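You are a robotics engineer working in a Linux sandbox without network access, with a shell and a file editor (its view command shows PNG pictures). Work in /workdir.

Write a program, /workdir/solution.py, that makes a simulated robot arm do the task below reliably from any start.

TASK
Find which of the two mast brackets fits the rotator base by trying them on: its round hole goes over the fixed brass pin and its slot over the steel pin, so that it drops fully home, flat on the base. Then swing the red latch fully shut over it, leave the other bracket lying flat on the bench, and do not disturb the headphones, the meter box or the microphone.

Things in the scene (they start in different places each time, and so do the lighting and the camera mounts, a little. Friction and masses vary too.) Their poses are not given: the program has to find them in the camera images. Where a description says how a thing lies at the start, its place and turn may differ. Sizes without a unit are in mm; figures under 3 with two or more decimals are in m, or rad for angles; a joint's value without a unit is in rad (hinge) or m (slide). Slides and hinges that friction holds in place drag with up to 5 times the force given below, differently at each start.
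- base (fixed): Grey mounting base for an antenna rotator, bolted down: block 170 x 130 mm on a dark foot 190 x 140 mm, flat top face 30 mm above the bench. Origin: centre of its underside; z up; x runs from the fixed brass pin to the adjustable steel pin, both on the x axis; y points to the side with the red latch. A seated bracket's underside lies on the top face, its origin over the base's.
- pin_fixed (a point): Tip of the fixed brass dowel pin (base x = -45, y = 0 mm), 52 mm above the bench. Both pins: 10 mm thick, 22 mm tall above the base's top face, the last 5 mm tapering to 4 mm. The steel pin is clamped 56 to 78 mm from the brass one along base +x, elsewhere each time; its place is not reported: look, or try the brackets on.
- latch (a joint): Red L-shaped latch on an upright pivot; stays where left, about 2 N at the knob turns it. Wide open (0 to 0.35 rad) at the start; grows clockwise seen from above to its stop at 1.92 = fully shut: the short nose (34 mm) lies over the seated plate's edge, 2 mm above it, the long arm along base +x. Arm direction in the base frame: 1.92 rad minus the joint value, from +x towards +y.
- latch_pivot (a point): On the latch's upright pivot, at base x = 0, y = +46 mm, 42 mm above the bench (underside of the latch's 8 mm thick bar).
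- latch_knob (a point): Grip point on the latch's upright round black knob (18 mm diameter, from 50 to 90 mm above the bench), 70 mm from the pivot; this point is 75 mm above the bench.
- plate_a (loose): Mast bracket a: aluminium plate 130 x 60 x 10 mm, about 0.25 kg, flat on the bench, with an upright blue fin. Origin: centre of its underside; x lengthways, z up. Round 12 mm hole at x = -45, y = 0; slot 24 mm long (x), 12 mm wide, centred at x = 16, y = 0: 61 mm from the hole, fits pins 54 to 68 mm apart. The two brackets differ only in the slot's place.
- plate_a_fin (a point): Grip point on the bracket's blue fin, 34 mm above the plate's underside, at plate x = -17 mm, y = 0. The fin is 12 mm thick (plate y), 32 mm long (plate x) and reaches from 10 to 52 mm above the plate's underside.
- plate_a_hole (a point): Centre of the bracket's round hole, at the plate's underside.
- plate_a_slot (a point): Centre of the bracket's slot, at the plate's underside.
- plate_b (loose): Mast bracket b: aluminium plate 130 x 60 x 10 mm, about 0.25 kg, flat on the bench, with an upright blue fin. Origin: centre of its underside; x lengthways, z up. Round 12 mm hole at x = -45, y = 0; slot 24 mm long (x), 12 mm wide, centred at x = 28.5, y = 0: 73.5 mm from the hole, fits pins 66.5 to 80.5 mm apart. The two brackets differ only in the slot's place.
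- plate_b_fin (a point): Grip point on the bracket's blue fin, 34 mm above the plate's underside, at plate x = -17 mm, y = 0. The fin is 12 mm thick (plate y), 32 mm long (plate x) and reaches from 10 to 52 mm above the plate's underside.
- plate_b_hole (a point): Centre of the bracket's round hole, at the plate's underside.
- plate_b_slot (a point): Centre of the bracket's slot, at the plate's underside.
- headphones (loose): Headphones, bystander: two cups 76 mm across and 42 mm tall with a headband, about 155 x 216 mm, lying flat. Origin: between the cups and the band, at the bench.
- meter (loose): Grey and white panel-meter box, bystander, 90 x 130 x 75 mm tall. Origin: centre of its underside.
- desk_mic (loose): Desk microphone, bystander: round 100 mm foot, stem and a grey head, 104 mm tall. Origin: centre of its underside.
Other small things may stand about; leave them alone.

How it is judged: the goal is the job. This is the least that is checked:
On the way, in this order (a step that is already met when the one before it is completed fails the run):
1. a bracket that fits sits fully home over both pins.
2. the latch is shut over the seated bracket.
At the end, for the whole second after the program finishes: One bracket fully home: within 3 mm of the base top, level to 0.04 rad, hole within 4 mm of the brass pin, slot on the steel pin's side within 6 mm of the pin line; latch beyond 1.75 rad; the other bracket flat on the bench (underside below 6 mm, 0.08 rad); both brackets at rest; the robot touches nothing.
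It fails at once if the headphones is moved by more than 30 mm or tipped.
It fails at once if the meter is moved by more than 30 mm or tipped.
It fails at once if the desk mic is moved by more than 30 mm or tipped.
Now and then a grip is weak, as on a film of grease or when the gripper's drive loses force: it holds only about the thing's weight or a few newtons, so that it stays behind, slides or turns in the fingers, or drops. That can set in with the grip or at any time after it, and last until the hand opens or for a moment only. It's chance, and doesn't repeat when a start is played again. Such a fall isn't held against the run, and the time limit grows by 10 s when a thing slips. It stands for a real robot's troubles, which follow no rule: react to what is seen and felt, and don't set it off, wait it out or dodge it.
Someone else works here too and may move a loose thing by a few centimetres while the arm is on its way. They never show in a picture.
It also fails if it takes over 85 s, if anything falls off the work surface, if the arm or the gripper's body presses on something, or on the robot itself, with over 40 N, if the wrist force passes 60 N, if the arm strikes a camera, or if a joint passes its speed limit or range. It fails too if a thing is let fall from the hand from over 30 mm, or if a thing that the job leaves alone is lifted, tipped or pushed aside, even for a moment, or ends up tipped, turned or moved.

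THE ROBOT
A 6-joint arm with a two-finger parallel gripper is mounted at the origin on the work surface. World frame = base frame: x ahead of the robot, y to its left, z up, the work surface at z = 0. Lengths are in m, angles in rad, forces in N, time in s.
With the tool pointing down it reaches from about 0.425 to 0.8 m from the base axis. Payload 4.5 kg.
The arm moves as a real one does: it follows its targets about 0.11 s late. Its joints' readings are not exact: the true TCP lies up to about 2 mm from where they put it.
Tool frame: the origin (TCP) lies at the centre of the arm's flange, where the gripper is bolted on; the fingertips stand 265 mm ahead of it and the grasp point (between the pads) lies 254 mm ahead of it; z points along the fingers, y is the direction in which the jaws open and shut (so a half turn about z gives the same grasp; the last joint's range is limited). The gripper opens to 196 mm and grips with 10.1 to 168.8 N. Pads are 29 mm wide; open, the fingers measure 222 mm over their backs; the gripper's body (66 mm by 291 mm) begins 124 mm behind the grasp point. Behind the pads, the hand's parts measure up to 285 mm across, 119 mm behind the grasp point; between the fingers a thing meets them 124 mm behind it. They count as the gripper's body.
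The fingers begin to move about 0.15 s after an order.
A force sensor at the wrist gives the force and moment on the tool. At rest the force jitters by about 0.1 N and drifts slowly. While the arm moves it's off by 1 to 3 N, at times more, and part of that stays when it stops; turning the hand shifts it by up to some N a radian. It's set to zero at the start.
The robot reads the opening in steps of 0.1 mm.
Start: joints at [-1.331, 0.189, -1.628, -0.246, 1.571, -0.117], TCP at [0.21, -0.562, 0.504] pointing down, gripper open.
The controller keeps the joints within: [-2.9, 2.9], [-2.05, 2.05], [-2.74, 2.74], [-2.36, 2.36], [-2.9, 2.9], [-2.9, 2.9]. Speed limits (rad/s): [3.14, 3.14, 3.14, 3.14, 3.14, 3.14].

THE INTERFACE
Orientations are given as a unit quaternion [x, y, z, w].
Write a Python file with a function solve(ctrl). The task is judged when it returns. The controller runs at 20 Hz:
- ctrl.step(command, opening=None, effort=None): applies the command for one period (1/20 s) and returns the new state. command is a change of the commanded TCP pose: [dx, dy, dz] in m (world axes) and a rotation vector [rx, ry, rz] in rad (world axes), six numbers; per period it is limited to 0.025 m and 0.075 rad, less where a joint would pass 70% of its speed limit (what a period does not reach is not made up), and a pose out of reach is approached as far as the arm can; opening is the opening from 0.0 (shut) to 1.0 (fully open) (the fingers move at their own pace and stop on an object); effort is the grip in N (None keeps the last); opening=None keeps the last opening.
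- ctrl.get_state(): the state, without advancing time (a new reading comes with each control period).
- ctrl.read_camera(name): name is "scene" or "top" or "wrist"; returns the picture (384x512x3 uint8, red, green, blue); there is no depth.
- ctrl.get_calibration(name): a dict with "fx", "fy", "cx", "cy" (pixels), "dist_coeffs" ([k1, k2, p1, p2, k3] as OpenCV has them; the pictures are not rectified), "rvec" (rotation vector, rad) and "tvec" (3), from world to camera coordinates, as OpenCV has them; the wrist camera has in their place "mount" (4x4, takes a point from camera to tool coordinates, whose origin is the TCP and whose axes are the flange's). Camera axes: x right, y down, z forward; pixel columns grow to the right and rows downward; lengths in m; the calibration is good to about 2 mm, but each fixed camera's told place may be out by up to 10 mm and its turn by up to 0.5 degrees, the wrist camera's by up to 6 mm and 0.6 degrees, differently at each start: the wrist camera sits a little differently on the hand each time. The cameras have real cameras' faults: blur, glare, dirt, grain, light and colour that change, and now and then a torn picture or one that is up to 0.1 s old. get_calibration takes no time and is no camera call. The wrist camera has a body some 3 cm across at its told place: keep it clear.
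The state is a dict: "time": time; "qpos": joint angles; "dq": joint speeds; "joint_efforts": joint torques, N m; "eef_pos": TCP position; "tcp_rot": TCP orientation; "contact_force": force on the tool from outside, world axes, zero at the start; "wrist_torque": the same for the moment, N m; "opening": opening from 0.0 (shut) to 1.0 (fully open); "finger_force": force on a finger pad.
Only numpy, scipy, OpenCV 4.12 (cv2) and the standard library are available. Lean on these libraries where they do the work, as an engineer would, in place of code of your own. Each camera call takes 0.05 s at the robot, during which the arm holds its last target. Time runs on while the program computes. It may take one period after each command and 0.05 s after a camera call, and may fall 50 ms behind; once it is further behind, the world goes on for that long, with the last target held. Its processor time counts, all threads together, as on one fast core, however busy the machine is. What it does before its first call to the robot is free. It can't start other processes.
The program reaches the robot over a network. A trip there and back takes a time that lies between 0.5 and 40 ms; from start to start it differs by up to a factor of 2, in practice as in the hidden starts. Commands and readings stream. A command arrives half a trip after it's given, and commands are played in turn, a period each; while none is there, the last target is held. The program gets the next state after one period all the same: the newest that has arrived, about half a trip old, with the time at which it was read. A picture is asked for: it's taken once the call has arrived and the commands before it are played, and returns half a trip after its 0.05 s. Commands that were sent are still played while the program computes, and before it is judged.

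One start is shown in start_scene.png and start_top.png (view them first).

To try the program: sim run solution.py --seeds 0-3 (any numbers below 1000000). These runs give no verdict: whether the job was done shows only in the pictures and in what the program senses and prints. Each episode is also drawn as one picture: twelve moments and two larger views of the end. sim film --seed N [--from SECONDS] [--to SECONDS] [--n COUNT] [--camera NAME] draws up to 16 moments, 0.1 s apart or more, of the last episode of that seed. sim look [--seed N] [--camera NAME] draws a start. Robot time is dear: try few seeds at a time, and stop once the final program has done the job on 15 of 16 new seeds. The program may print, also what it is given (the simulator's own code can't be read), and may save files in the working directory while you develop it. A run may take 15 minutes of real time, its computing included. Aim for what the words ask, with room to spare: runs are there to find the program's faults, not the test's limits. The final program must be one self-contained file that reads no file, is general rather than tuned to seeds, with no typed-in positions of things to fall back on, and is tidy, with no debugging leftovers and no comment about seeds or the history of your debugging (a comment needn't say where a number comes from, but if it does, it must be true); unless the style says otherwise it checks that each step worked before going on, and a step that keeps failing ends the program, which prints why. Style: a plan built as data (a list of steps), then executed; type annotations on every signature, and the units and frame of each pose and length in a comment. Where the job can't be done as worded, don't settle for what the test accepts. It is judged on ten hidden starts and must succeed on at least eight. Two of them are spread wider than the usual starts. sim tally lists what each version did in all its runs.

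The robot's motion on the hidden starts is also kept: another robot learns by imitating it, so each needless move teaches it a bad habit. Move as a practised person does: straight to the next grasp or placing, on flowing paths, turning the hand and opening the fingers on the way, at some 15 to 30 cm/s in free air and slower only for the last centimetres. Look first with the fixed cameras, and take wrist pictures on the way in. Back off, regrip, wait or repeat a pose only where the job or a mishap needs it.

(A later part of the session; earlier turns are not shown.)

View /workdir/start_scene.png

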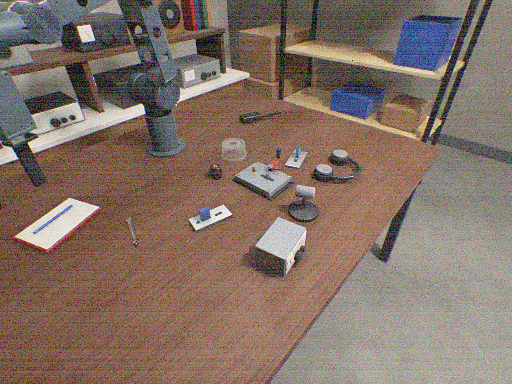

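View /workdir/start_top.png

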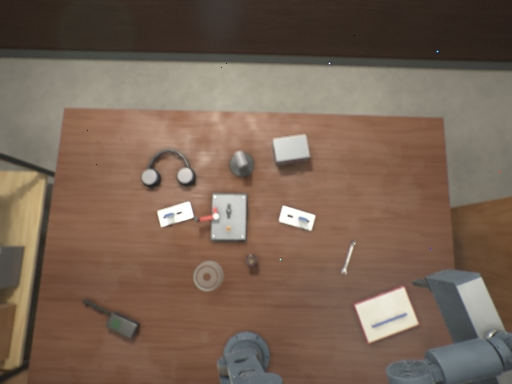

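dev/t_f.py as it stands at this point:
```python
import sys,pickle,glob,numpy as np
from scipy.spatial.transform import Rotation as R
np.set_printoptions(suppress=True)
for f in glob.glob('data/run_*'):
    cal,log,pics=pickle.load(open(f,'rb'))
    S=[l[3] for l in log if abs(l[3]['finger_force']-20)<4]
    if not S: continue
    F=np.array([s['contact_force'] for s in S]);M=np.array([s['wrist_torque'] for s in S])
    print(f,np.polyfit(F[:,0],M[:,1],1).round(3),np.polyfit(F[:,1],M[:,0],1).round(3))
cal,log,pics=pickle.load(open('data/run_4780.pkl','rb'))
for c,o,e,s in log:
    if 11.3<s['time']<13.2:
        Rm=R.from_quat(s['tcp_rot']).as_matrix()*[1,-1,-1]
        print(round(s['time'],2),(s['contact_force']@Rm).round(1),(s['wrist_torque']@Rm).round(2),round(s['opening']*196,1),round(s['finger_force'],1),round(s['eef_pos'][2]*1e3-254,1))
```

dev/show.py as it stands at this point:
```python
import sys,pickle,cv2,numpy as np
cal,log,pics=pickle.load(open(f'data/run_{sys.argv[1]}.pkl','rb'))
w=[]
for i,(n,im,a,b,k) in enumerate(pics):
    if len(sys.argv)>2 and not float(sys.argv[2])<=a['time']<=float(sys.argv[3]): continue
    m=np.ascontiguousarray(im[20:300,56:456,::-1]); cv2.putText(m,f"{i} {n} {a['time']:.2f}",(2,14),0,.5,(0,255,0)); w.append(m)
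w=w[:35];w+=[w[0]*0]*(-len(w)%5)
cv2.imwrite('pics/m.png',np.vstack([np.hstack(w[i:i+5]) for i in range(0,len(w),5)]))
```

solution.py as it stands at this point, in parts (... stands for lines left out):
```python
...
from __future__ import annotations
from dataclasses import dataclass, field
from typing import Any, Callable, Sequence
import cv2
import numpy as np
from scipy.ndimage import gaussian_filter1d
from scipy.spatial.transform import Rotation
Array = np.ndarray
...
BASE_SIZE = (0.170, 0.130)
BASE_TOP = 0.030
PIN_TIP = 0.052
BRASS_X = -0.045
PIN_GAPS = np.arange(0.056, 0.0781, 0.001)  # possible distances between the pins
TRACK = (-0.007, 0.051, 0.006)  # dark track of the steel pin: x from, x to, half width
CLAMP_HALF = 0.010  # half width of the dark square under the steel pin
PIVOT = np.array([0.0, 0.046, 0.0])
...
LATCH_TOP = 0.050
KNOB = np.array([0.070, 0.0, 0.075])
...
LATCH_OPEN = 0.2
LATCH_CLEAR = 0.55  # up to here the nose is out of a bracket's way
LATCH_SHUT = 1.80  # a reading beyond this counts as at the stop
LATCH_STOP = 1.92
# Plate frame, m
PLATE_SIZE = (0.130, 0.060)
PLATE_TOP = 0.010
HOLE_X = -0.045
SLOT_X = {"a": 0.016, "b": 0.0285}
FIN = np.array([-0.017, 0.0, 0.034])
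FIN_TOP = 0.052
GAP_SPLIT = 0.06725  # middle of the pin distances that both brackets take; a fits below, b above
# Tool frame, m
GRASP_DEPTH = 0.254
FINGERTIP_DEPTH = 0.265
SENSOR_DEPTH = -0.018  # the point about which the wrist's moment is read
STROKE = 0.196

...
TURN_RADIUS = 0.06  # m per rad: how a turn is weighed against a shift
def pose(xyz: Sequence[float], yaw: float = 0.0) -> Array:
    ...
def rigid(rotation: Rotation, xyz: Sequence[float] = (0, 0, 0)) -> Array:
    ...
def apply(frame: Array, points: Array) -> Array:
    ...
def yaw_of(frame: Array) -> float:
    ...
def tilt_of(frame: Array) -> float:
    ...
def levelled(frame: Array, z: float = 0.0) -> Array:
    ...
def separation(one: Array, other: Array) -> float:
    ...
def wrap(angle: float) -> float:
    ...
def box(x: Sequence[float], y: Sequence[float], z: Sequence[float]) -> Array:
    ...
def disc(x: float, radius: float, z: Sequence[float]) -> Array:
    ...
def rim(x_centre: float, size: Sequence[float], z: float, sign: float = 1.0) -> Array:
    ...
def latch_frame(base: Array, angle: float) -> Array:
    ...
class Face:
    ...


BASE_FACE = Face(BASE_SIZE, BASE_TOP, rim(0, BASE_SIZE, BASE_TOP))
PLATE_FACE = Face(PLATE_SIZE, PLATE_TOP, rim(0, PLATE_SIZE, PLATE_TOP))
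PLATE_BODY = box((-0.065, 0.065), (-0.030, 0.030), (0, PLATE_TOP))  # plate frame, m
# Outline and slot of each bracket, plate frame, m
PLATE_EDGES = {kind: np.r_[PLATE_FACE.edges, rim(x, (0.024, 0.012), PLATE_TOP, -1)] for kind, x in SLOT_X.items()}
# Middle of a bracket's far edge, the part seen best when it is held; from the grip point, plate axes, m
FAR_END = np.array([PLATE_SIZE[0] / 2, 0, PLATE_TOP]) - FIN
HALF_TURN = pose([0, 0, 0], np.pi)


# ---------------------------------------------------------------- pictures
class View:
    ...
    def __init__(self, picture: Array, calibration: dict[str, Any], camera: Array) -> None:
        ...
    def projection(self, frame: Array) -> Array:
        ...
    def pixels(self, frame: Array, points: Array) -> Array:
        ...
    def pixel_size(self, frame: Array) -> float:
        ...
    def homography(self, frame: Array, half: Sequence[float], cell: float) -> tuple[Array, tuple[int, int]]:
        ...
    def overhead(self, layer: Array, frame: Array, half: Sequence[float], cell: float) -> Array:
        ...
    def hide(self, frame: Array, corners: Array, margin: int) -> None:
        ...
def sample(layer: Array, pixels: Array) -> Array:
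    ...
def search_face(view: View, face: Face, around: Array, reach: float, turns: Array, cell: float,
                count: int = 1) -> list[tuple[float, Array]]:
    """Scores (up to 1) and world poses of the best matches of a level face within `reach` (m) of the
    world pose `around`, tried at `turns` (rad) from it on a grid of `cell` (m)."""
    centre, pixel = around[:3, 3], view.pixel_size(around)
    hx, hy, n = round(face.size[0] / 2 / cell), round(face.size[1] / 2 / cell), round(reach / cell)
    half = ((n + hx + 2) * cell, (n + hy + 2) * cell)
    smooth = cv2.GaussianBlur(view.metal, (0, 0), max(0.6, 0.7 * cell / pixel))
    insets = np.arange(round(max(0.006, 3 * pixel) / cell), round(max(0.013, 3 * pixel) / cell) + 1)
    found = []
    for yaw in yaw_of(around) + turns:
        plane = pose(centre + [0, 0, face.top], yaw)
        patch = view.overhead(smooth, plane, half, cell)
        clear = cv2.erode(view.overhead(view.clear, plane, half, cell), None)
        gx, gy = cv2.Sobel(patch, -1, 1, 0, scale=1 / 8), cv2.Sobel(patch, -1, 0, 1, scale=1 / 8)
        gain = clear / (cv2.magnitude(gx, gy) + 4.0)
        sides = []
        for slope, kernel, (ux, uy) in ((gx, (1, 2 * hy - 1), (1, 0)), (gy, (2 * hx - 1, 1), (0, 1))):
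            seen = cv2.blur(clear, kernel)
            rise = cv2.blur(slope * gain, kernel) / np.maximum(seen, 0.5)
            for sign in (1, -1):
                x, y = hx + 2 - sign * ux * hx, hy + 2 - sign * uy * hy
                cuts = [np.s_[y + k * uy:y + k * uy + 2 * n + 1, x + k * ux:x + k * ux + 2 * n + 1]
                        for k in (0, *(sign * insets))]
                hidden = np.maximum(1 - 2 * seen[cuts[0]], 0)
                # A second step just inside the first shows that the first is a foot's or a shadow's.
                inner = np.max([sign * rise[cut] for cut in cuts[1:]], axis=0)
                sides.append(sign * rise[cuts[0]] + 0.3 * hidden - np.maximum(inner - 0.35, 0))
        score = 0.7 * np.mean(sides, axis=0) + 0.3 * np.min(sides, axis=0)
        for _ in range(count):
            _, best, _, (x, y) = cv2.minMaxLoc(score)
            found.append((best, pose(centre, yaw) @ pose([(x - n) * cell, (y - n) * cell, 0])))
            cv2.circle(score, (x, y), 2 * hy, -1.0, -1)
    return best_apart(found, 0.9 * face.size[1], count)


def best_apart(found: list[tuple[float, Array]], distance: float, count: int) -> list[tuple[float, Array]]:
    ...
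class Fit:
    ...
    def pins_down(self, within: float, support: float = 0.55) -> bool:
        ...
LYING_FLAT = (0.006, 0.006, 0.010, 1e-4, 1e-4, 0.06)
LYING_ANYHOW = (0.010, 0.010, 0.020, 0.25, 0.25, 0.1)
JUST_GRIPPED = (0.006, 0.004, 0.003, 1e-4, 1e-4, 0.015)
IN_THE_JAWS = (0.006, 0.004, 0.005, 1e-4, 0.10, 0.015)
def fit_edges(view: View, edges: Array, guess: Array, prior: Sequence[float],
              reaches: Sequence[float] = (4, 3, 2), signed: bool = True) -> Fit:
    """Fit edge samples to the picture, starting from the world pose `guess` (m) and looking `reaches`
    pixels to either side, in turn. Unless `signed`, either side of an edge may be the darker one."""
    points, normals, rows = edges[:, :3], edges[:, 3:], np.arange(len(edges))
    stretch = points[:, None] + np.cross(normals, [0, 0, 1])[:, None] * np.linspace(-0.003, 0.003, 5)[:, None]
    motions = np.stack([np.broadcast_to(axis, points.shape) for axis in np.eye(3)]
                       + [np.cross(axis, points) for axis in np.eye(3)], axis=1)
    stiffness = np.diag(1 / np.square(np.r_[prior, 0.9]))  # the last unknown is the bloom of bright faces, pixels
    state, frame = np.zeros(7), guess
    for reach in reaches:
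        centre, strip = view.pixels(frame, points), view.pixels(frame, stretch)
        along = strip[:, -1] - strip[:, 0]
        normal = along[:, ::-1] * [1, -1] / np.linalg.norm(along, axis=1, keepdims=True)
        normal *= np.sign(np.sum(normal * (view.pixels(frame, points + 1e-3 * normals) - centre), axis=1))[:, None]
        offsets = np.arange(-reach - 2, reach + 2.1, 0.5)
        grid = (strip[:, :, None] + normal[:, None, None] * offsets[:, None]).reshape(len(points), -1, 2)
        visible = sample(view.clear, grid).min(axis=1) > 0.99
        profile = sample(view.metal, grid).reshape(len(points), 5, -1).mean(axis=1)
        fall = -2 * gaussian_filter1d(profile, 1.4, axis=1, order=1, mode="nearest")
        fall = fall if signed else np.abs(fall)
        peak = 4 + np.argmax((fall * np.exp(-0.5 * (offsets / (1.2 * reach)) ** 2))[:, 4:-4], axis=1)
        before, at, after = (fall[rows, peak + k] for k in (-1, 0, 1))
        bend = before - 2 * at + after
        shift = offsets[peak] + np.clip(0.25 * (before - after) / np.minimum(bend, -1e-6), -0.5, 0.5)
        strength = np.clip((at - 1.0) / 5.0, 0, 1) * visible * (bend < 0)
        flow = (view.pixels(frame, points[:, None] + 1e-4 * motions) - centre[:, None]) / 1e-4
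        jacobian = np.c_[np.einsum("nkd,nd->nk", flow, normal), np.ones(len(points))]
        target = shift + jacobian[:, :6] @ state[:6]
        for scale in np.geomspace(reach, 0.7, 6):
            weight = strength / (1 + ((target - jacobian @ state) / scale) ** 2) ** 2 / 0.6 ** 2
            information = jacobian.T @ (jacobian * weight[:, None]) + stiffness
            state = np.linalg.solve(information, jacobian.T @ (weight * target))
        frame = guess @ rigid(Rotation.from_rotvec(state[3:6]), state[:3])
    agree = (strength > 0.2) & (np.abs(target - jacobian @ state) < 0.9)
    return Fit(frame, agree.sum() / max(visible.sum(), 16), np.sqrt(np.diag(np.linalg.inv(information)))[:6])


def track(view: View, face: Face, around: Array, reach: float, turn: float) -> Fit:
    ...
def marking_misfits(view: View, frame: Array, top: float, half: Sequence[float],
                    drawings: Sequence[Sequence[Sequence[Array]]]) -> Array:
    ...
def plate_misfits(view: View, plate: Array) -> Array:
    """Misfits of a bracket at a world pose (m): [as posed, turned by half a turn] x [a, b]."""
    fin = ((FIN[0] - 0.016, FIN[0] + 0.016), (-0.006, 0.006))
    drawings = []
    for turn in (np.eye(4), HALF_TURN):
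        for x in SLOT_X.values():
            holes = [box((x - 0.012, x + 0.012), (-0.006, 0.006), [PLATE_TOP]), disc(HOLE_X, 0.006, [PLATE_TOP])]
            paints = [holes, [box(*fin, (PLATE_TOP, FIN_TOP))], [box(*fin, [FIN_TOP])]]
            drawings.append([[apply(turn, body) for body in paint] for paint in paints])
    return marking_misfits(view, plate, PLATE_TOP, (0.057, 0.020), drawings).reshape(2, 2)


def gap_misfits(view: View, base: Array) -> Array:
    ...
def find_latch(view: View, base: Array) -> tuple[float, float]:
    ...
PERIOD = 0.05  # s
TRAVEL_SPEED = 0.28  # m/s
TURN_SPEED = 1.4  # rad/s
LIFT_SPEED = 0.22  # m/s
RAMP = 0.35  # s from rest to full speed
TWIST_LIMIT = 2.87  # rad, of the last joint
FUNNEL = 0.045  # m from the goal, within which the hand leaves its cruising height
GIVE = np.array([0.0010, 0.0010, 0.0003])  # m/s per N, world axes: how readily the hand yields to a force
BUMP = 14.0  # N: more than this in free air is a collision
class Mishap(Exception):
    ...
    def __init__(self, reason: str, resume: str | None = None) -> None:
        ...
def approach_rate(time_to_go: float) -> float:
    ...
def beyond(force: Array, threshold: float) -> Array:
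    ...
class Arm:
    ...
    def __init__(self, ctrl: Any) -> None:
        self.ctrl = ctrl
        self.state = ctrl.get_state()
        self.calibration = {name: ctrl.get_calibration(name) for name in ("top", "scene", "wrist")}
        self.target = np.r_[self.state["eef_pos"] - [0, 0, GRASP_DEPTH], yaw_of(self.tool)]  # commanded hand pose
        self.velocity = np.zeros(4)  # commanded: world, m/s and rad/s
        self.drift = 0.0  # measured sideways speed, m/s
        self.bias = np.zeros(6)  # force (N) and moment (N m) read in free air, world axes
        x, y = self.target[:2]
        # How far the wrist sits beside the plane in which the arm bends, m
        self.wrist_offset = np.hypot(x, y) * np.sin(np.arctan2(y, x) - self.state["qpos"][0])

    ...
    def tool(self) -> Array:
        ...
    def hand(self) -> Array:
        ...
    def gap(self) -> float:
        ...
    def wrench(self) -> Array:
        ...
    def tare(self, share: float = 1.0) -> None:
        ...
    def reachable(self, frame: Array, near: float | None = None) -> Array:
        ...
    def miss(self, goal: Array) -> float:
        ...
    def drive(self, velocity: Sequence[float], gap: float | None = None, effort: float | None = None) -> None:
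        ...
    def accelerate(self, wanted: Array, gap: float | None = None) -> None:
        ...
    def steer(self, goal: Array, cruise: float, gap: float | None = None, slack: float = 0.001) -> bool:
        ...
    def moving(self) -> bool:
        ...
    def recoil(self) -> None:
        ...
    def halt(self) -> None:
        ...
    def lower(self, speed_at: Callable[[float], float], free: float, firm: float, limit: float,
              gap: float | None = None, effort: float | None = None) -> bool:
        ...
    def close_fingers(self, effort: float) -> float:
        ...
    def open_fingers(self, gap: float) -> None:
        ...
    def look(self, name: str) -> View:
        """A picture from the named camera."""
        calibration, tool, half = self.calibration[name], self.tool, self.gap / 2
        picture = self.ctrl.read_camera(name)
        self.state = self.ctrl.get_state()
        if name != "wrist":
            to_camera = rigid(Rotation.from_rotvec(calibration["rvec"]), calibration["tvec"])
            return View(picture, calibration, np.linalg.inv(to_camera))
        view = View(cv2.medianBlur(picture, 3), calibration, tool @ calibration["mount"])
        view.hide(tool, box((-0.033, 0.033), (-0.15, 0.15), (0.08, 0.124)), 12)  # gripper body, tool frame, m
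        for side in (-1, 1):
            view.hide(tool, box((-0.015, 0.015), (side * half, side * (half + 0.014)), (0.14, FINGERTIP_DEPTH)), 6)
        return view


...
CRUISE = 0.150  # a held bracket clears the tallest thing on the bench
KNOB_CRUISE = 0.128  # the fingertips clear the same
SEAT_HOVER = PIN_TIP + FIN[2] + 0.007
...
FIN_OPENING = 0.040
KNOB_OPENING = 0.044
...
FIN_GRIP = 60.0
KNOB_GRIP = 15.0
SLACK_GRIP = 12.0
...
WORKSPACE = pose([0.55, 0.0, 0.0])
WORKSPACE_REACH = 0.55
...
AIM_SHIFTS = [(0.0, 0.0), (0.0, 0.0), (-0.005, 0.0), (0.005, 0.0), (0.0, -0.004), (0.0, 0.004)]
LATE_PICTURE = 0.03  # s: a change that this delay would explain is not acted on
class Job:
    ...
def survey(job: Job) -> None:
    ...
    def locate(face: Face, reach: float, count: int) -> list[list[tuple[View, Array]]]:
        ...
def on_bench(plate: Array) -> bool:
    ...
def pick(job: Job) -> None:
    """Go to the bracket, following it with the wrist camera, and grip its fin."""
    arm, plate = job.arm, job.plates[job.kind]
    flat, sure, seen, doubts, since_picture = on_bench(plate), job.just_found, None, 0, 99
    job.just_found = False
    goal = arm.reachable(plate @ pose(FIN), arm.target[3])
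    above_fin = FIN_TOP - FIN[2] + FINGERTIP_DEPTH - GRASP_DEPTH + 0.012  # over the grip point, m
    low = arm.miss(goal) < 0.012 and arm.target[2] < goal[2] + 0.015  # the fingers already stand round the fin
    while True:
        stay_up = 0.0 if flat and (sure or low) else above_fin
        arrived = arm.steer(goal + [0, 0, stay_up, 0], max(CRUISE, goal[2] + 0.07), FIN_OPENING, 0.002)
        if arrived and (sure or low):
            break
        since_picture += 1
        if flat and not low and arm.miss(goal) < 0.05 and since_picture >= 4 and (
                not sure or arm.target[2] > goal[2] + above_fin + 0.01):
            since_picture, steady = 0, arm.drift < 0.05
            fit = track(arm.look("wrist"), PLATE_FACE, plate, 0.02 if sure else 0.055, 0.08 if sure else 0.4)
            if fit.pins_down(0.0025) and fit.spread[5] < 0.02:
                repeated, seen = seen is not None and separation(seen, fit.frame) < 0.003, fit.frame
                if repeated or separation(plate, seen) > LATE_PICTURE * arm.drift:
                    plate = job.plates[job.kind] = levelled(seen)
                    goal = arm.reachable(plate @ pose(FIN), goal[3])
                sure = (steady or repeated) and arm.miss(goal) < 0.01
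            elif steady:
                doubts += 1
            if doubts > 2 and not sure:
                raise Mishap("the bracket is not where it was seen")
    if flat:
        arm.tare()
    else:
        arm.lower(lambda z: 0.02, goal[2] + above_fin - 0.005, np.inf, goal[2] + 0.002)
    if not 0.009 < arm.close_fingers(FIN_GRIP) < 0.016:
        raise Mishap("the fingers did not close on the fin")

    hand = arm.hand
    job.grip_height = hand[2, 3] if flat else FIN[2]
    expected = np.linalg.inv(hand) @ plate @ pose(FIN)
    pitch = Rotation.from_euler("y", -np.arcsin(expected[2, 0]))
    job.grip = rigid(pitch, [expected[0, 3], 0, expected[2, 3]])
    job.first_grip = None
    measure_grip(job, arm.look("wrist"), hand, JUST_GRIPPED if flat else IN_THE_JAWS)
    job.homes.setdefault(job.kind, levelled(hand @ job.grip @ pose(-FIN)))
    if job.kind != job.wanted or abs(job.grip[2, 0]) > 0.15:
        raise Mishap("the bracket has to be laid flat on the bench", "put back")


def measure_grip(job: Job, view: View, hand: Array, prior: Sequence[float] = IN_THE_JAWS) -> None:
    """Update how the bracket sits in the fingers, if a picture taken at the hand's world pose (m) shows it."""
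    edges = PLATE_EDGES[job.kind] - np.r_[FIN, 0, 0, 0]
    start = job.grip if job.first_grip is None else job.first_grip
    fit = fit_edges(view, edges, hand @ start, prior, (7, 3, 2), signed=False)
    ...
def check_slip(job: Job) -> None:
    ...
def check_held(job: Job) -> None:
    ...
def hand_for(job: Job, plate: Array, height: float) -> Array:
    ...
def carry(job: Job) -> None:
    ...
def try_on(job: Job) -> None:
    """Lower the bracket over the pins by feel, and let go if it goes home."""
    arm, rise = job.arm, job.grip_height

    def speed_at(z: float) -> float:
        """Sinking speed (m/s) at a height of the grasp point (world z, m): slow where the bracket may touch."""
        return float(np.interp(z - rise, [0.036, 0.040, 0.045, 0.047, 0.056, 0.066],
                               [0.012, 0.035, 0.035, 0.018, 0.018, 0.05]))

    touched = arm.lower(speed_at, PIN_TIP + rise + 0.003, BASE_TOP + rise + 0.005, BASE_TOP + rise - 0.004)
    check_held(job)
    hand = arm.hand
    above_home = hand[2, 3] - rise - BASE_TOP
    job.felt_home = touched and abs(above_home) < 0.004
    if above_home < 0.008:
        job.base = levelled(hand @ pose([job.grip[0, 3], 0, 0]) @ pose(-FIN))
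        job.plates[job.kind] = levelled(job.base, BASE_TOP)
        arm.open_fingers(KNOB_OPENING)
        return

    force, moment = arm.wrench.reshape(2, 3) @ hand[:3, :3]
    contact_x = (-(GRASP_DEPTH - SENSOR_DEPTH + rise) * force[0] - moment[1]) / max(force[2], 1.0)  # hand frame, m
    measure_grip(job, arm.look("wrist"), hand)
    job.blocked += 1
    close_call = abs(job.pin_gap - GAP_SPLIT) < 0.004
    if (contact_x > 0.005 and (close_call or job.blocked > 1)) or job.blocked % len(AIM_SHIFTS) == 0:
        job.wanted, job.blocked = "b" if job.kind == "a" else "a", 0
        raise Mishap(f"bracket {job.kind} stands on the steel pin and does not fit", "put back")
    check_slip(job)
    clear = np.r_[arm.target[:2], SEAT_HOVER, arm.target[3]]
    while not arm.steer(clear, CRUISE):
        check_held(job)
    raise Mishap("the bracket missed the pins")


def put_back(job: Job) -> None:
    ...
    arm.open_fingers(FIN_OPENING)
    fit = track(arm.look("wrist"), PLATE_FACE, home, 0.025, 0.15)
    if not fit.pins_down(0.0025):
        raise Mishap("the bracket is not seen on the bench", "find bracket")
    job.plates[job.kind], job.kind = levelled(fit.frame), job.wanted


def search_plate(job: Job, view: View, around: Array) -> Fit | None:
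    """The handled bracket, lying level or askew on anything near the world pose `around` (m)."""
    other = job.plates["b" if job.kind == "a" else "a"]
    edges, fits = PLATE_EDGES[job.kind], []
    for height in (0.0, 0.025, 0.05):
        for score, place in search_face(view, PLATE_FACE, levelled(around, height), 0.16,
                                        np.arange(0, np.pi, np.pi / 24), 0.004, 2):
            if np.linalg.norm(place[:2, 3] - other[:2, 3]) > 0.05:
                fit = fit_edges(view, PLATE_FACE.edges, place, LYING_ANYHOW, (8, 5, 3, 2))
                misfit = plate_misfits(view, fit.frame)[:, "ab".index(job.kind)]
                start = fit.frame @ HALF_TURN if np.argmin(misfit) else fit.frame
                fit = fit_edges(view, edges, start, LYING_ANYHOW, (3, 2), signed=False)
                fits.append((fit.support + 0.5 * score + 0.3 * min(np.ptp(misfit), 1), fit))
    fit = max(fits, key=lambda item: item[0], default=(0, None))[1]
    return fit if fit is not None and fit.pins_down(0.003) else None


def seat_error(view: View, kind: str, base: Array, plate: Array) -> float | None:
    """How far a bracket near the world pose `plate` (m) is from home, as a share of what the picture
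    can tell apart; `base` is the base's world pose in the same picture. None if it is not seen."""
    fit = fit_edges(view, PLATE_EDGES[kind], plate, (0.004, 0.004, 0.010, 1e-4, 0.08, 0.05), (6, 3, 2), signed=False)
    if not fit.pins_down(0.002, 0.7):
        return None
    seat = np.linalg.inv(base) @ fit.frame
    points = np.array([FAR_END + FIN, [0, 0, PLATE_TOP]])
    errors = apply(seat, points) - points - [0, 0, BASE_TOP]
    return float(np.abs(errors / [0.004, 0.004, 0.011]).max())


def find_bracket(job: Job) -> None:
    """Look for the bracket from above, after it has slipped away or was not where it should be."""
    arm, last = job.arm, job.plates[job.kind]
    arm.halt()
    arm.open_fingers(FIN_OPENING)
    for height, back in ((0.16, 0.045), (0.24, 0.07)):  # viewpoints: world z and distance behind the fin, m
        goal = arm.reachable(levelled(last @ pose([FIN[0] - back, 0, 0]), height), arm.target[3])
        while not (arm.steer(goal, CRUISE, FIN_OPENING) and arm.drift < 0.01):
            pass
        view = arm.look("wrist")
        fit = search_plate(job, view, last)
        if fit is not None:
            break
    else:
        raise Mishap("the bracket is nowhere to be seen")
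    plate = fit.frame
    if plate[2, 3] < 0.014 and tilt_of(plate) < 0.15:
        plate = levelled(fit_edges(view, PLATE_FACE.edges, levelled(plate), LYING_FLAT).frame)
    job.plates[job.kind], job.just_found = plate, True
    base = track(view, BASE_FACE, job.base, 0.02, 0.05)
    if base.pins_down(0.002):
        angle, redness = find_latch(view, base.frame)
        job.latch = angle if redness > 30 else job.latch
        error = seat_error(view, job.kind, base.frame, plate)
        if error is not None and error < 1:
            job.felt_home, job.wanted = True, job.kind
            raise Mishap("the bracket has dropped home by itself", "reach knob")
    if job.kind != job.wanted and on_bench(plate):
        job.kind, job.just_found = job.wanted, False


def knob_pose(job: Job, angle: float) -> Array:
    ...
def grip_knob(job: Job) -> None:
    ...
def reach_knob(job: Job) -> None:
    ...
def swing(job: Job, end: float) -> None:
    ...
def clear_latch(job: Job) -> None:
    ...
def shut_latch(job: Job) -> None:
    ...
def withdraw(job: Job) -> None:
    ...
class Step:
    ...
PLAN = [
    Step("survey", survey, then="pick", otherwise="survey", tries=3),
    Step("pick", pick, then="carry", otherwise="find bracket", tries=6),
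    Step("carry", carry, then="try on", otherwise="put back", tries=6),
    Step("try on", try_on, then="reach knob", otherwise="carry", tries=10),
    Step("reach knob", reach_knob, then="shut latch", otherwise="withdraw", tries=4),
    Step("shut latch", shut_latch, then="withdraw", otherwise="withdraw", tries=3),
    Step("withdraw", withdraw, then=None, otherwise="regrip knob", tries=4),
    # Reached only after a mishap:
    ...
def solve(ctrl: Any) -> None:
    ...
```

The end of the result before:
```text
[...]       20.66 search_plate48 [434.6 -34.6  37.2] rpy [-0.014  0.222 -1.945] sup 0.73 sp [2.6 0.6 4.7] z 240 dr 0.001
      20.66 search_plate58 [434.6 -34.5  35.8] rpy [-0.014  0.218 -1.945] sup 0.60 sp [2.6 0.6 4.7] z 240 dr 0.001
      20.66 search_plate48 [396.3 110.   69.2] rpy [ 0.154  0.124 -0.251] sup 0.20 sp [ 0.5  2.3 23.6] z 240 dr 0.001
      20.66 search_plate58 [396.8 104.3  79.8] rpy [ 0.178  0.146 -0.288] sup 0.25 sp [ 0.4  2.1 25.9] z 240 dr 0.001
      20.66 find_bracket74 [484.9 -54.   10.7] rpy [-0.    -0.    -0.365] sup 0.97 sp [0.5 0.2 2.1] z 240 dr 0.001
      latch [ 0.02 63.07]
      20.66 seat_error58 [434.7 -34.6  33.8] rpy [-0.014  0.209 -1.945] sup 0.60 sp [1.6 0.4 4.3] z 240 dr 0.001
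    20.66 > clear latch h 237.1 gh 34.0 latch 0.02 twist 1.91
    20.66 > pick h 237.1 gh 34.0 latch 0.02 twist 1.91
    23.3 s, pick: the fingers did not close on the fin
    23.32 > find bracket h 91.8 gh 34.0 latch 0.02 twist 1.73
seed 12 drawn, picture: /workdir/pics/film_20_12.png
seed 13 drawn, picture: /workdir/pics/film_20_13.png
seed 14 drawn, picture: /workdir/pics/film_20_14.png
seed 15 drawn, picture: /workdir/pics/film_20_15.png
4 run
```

```bash
cd /workdir; ls -t data/run_* | head -4; python3 - <<'E'
import pickle,glob,os,cv2,numpy as np
w=[]
for f in sorted(glob.glob('data/run_*'),key=os.path.getmtime)[-4:]:
    cal,log,pics=pickle.load(open(f,'rb'))
    P=[(i,p) for i,p in enumerate(pics) if p[0]=='wrist' and p[2]['eef_pos'][2]>.41 and np.abs(p[2]['dq']).max()<.1][:5]
    r=[]
    for i,p in P:
        m=np.ascontiguousarray(p[1][0:280,56:456,::-1]); cv2.putText(m,f"{f[9:]} {i} {p[2]['time']:.2f}",(2,14),0,.5,(0,255,0)); r.append(m)
    if r: w.append(np.hstack(r+[r[0]*0]*(5-len(r))))
cv2.imwrite('pics/m.png',np.vstack(w))
E
sim film --seed 15 --from 11 --to 23.6 --n 12 --camera wrist
```

View /workdir/pics/m.png

```bash
cd /workdir; cp $(ls -t pics/part_* | head -1) pics/p.png
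```

View /workdir/pics/p.png

```text
data/run_18223.pkl
data/run_33541.pkl
data/run_71475.pkl
data/run_62086.pkl
picture: /workdir/pics/part_1_15.png
```

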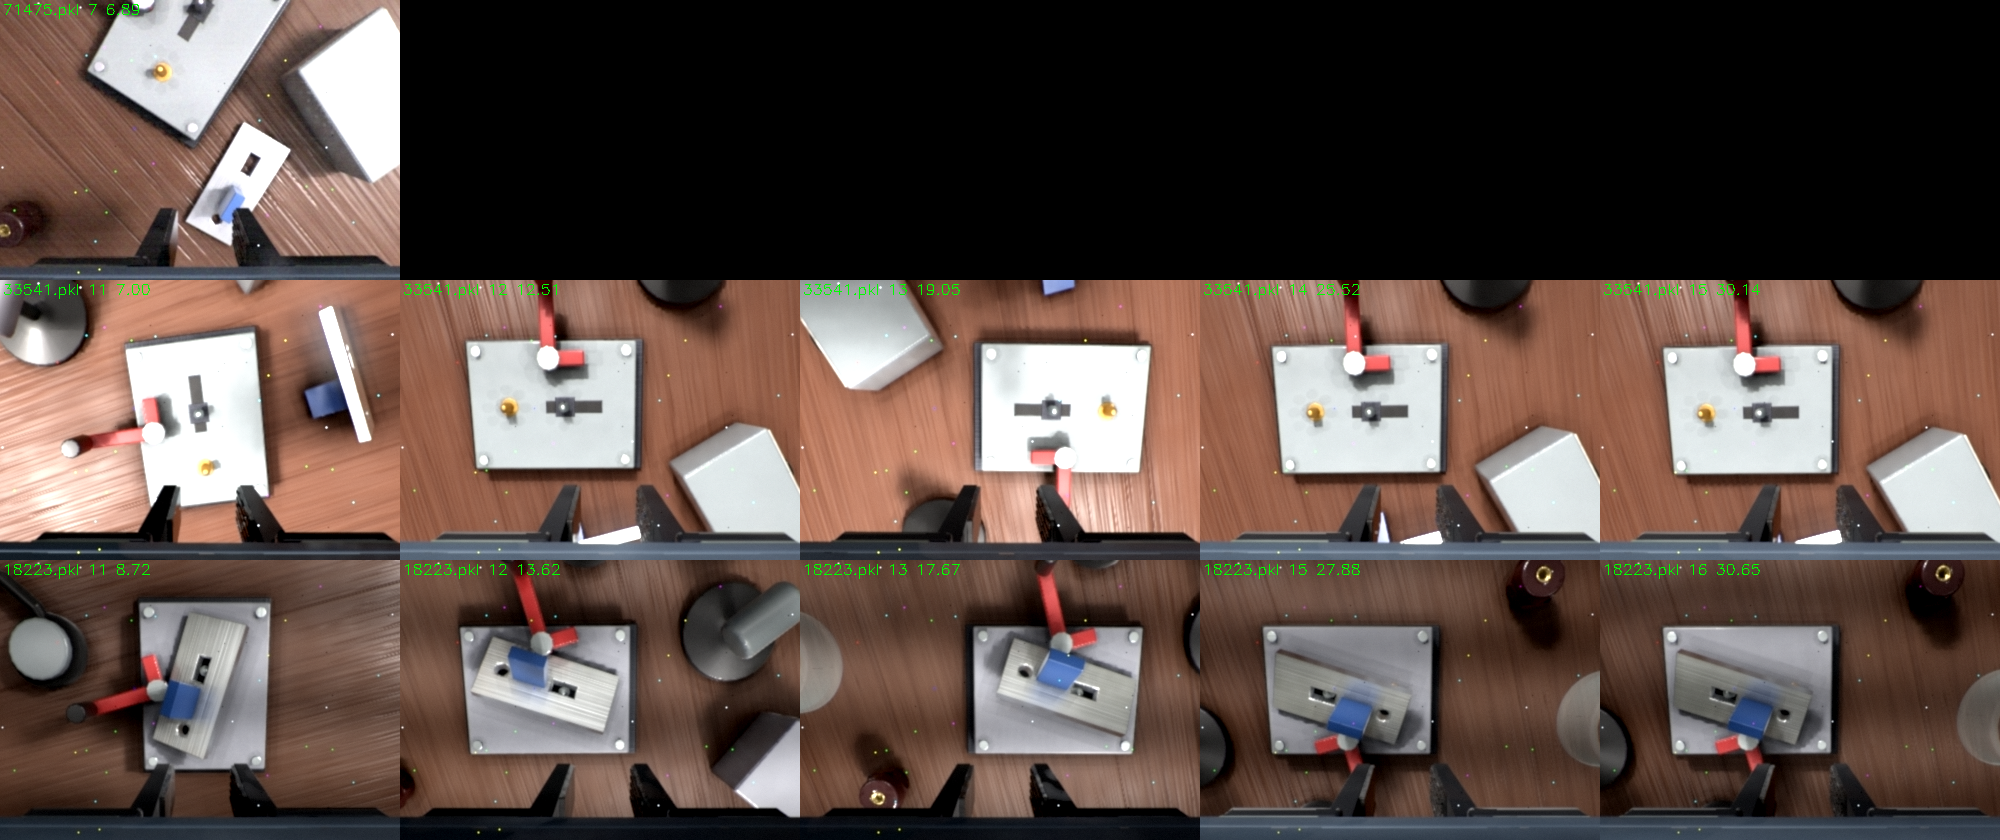

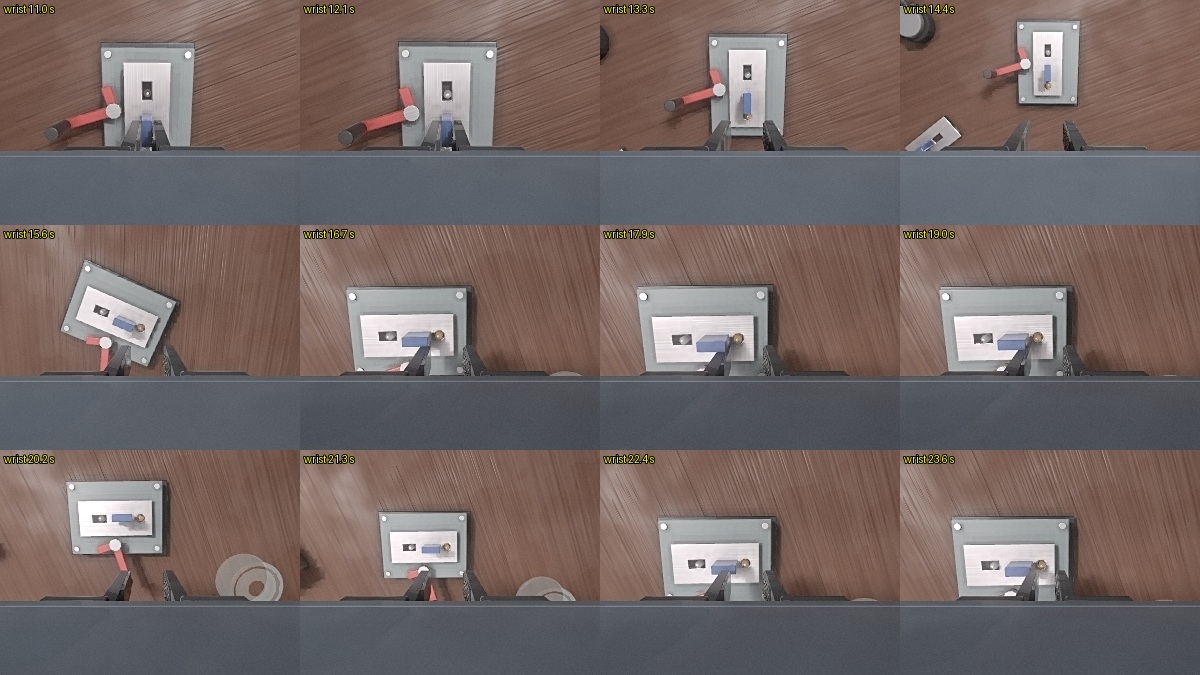

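```bash
cd /workdir; python3 - <<'E'
exec(open('dev/ed.py').read())
rep('''# Middle of a bracket's far edge''','''# The same with the top of the fin, and the whole fin, plate frame, m
BRACKET_EDGES = {kind: np.r_[edges, rim(FIN[0], FIN_SIZE, FIN_TOP)] for kind, edges in PLATE_EDGES.items()}
FIN_BODY = box((FIN[0] - FIN_SIZE[0] / 2, FIN[0] + FIN_SIZE[0] / 2), (-FIN_SIZE[1] / 2, FIN_SIZE[1] / 2),
               (PLATE_TOP, FIN_TOP))
# Middle of a bracket's far edge''')
rep("FIN_TOP = 0.052\n","FIN_SIZE = (0.032, 0.012)\nFIN_TOP = 0.052\n")
rep('''    fin = ((FIN[0] - 0.016, FIN[0] + 0.016), (-0.006, 0.006))\n''','')
rep("paints = [holes, [box(*fin, (PLATE_TOP, FIN_TOP))], [box(*fin, [FIN_TOP])]]","paints = [holes, [FIN_BODY], [FIN_BODY[FIN_BODY[:, 2] == FIN_TOP]]]")
rep('''                count: int = 1) -> list''','''                count: int = 1, signed: bool = True) -> list''')
rep('''    world pose `around`, tried at `turns` (rad) from it on a grid of `cell` (m)."""''','''    world pose `around`, tried at `turns` (rad) from it on a grid of `cell` (m). Unless `signed`, the
    face may as well be darker than what it lies on."""''')
rep('''                sides.append(sign * rise[cuts[0]] + 0.3 * hidden - np.maximum(inner - 0.35, 0))''','''                step = sign * rise[cuts[0]] - np.maximum(inner - 0.35, 0) if signed else np.abs(rise[cuts[0]])
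                sides.append(step + 0.3 * hidden)''')
between("        profile = sample(view.metal","        peak = 4",'''        profile = sample(view.metal if signed else view.rgb, grid).reshape(len(points), 5, len(offsets), -1)
        falls = -2 * gaussian_filter1d(profile.mean(axis=1), 1.4, axis=1, order=1, mode="nearest")
        fall = falls[..., 0] if signed else 0.4 * np.linalg.norm(falls, axis=2)
''')
rep("np.ones(len(points))]\n        target","np.sign(falls[rows, peak].sum(axis=1))]\n        target")
between("def search_plate","def seat_error",'''def search_plate(view: View, kind: str, around: Array, other: Array) -> Fit | None:
    """A bracket that lies level or askew, on anything, near the world pose `around` (m);
    the one at the world pose `other` is passed over."""
    blue = (view.rgb[..., 2] - view.rgb[..., 0]) / (view.rgb[..., 2] + view.rgb[..., 0] + 20)
    fin = np.array([[FIN[0] + x, 0, z] for x in (-0.011, 0, 0.011) for z in (0.025, 0.035, 0.044, 0.051)])
    centre = pose([0, 0, PLATE_TOP])
    leans = [centre @ rigid(Rotation.from_euler("xyz", [roll, pitch, turn])) @ np.linalg.inv(centre)
             for roll in (0, -0.25, 0.25, -0.5, 0.5) for pitch in (0, -0.25, 0.25) for turn in (0, np.pi)]

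    def fin_blueness(plate: Array) -> float:
        """Mean blueness where the fin would be, were the bracket at this world pose (m)."""
        return float(np.clip(sample(blue, view.pixels(plate, fin[None])), 0, 0.25).mean() / 0.25)

    fits = []
    for height, width in ((0.0, 0.060), (0.020, 0.054), (0.035, 0.060), (0.045, 0.054)):  # as it seems from above, m
        face = Face((PLATE_SIZE[0], width), PLATE_TOP, PLATE_FACE.edges)
        for _, place in search_face(view, face, levelled(around, height), 0.16, np.arange(0, np.pi, np.pi / 30),
                                    0.004, 2, signed=height == 0):
            if np.linalg.norm(place[:2, 3] - other[:2, 3]) > 0.05:
                starts = sorted((place @ lean for lean in leans), key=fin_blueness, reverse=True)[:3]
                for start in starts + [place, place @ HALF_TURN]:
                    fit = fit_edges(view, BRACKET_EDGES[kind], start, LYING_ANYHOW, (8, 5, 3, 2), signed=False)
                    fits.append((fit.support + 0.3 * fin_blueness(fit.frame), fit))
    fits = [(score, fit) for score, fit in fits if fit.pins_down(0.002, 0.7)]
    return max(fits, key=lambda item: item[0])[1] if fits else None


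''')
rep("search_plate(job, view, last)",'search_plate(view, job.kind, last, job.plates[OTHER[job.kind]])')
rep('''job.wanted, job.blocked = "b" if job.kind == "a" else "a", 0''','job.wanted, job.blocked = OTHER[job.kind], 0')
rep('FIN = np.array','OTHER = {"a": "b", "b": "a"}\nFIN = np.array')
rep("fit_edges(view, PLATE_EDGES[kind], plate, (0.004","fit_edges(view, BRACKET_EDGES[kind], plate, (0.004")
between("    hand = arm.hand\n    job.grip_height =","    job.homes.setdefault",'''    hand = arm.hand
    expected = np.linalg.inv(hand) @ plate @ pose(FIN)
    job.grip = rigid(Rotation.from_euler("y", -np.arcsin(expected[2, 0])), [expected[0, 3], 0, expected[2, 3]])
    job.first_grip = None
    measure_grip(job, arm.look("wrist"), hand, JUST_GRIPPED if flat else IN_THE_JAWS)
    if flat and job.first_grip is not None:
        # The fin is now centred in the jaws and the plate on the bench: what the camera says otherwise is its error.
        error = job.grip[:3, 3] - [job.grip[0, 3], 0, FIN[2] - hand[2, 3]]
        arm.mount[:3, 3] += error
        job.grip = job.first_grip = pose(-error) @ job.grip
    job.grip_height = FIN[2] - job.grip[2, 3]
''')
rep('''tool @ calibration["mount"])''','tool @ self.mount)')
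rep('''        self.target = np.r_[self.state''','''        self.mount = np.array(self.calibration["wrist"]["mount"])  # pose of the wrist camera, tool frame, m
        self.target = np.r_[self.state''')
save()
E
cat > dev/t_find.py <<'E'
import sys,pickle,glob,time; sys.path.insert(0,'.')
from solution import *
np.set_printoptions(suppress=True)
class C:
    def __init__(s,cal,p): s.cal=cal; s.p=p
    def get_state(s): return s.p[2]
    def get_calibration(s,n): return s.cal[n]
    def read_camera(s,n): return s.p[1]
tiles=[]
for arg in sys.argv[1:]:
    f,kind=arg[:-1],arg[-1]
    cal,log,pics=pickle.load(open(f'data/run_{f}.pkl','rb'))
    for i,p in enumerate(pics):
        if p[0]=='wrist' and p[2]['eef_pos'][2]>.41 and np.abs(p[2]['dq']).max()<.1:
            arm=Arm(C(cal,p)); v=arm.look('wrist'); t=time.time()
            fit=search_plate(v,kind,levelled(arm.hand@pose([.06,0,0])),pose([0,0,0]))
            im=v.rgb.astype(np.uint8)
            if fit:
                print(f,i,(fit.frame[:3,3]*1e3).round(1),Rotation.from_matrix(fit.frame[:3,:3]).as_euler('xyz').round(2),round(fit.support,2),round(time.time()-t,2))
                for q in v.pixels(fit.frame,BRACKET_EDGES[kind][:,:3]): cv2.circle(im,tuple(np.round(q).astype(int)),1,(0,255,0),-1)
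            else: print(f,i,None)
            tiles.append(im[:280,56:456])
tiles+=[tiles[0]*0]*(-len(tiles)%5)
cv2.imwrite('pics/m.png',np.vstack([np.hstack(tiles[i:i+5]) for i in range(0,len(tiles),5)])[...,::-1])
E
export OPENBLAS_NUM_THREADS=1 OPENCV_FOR_THREADS_NUM=1; python3 dev/t_find.py 18223a 33541a 71475b
```

View /workdir/pics/m.png

```text
18223 11 [560.9  55.7  41.8] [-0.46  0.01 -0.56] 0.89 0.39
18223 12 [558.   57.   43.2] [-0.47  0.01 -0.57] 0.86 0.36
18223 13 [563.6  53.   46.6] [-0.48 -0.02 -0.57] 0.73 0.35
18223 15 None
18223 16 None
33541 11 None
33541 12 None
33541 13 None
33541 14 None
33541 15 None
71475 7 [ 563.  -138.1    4.4] [-0.01 -0.05  0.35] 1.0 0.37
```

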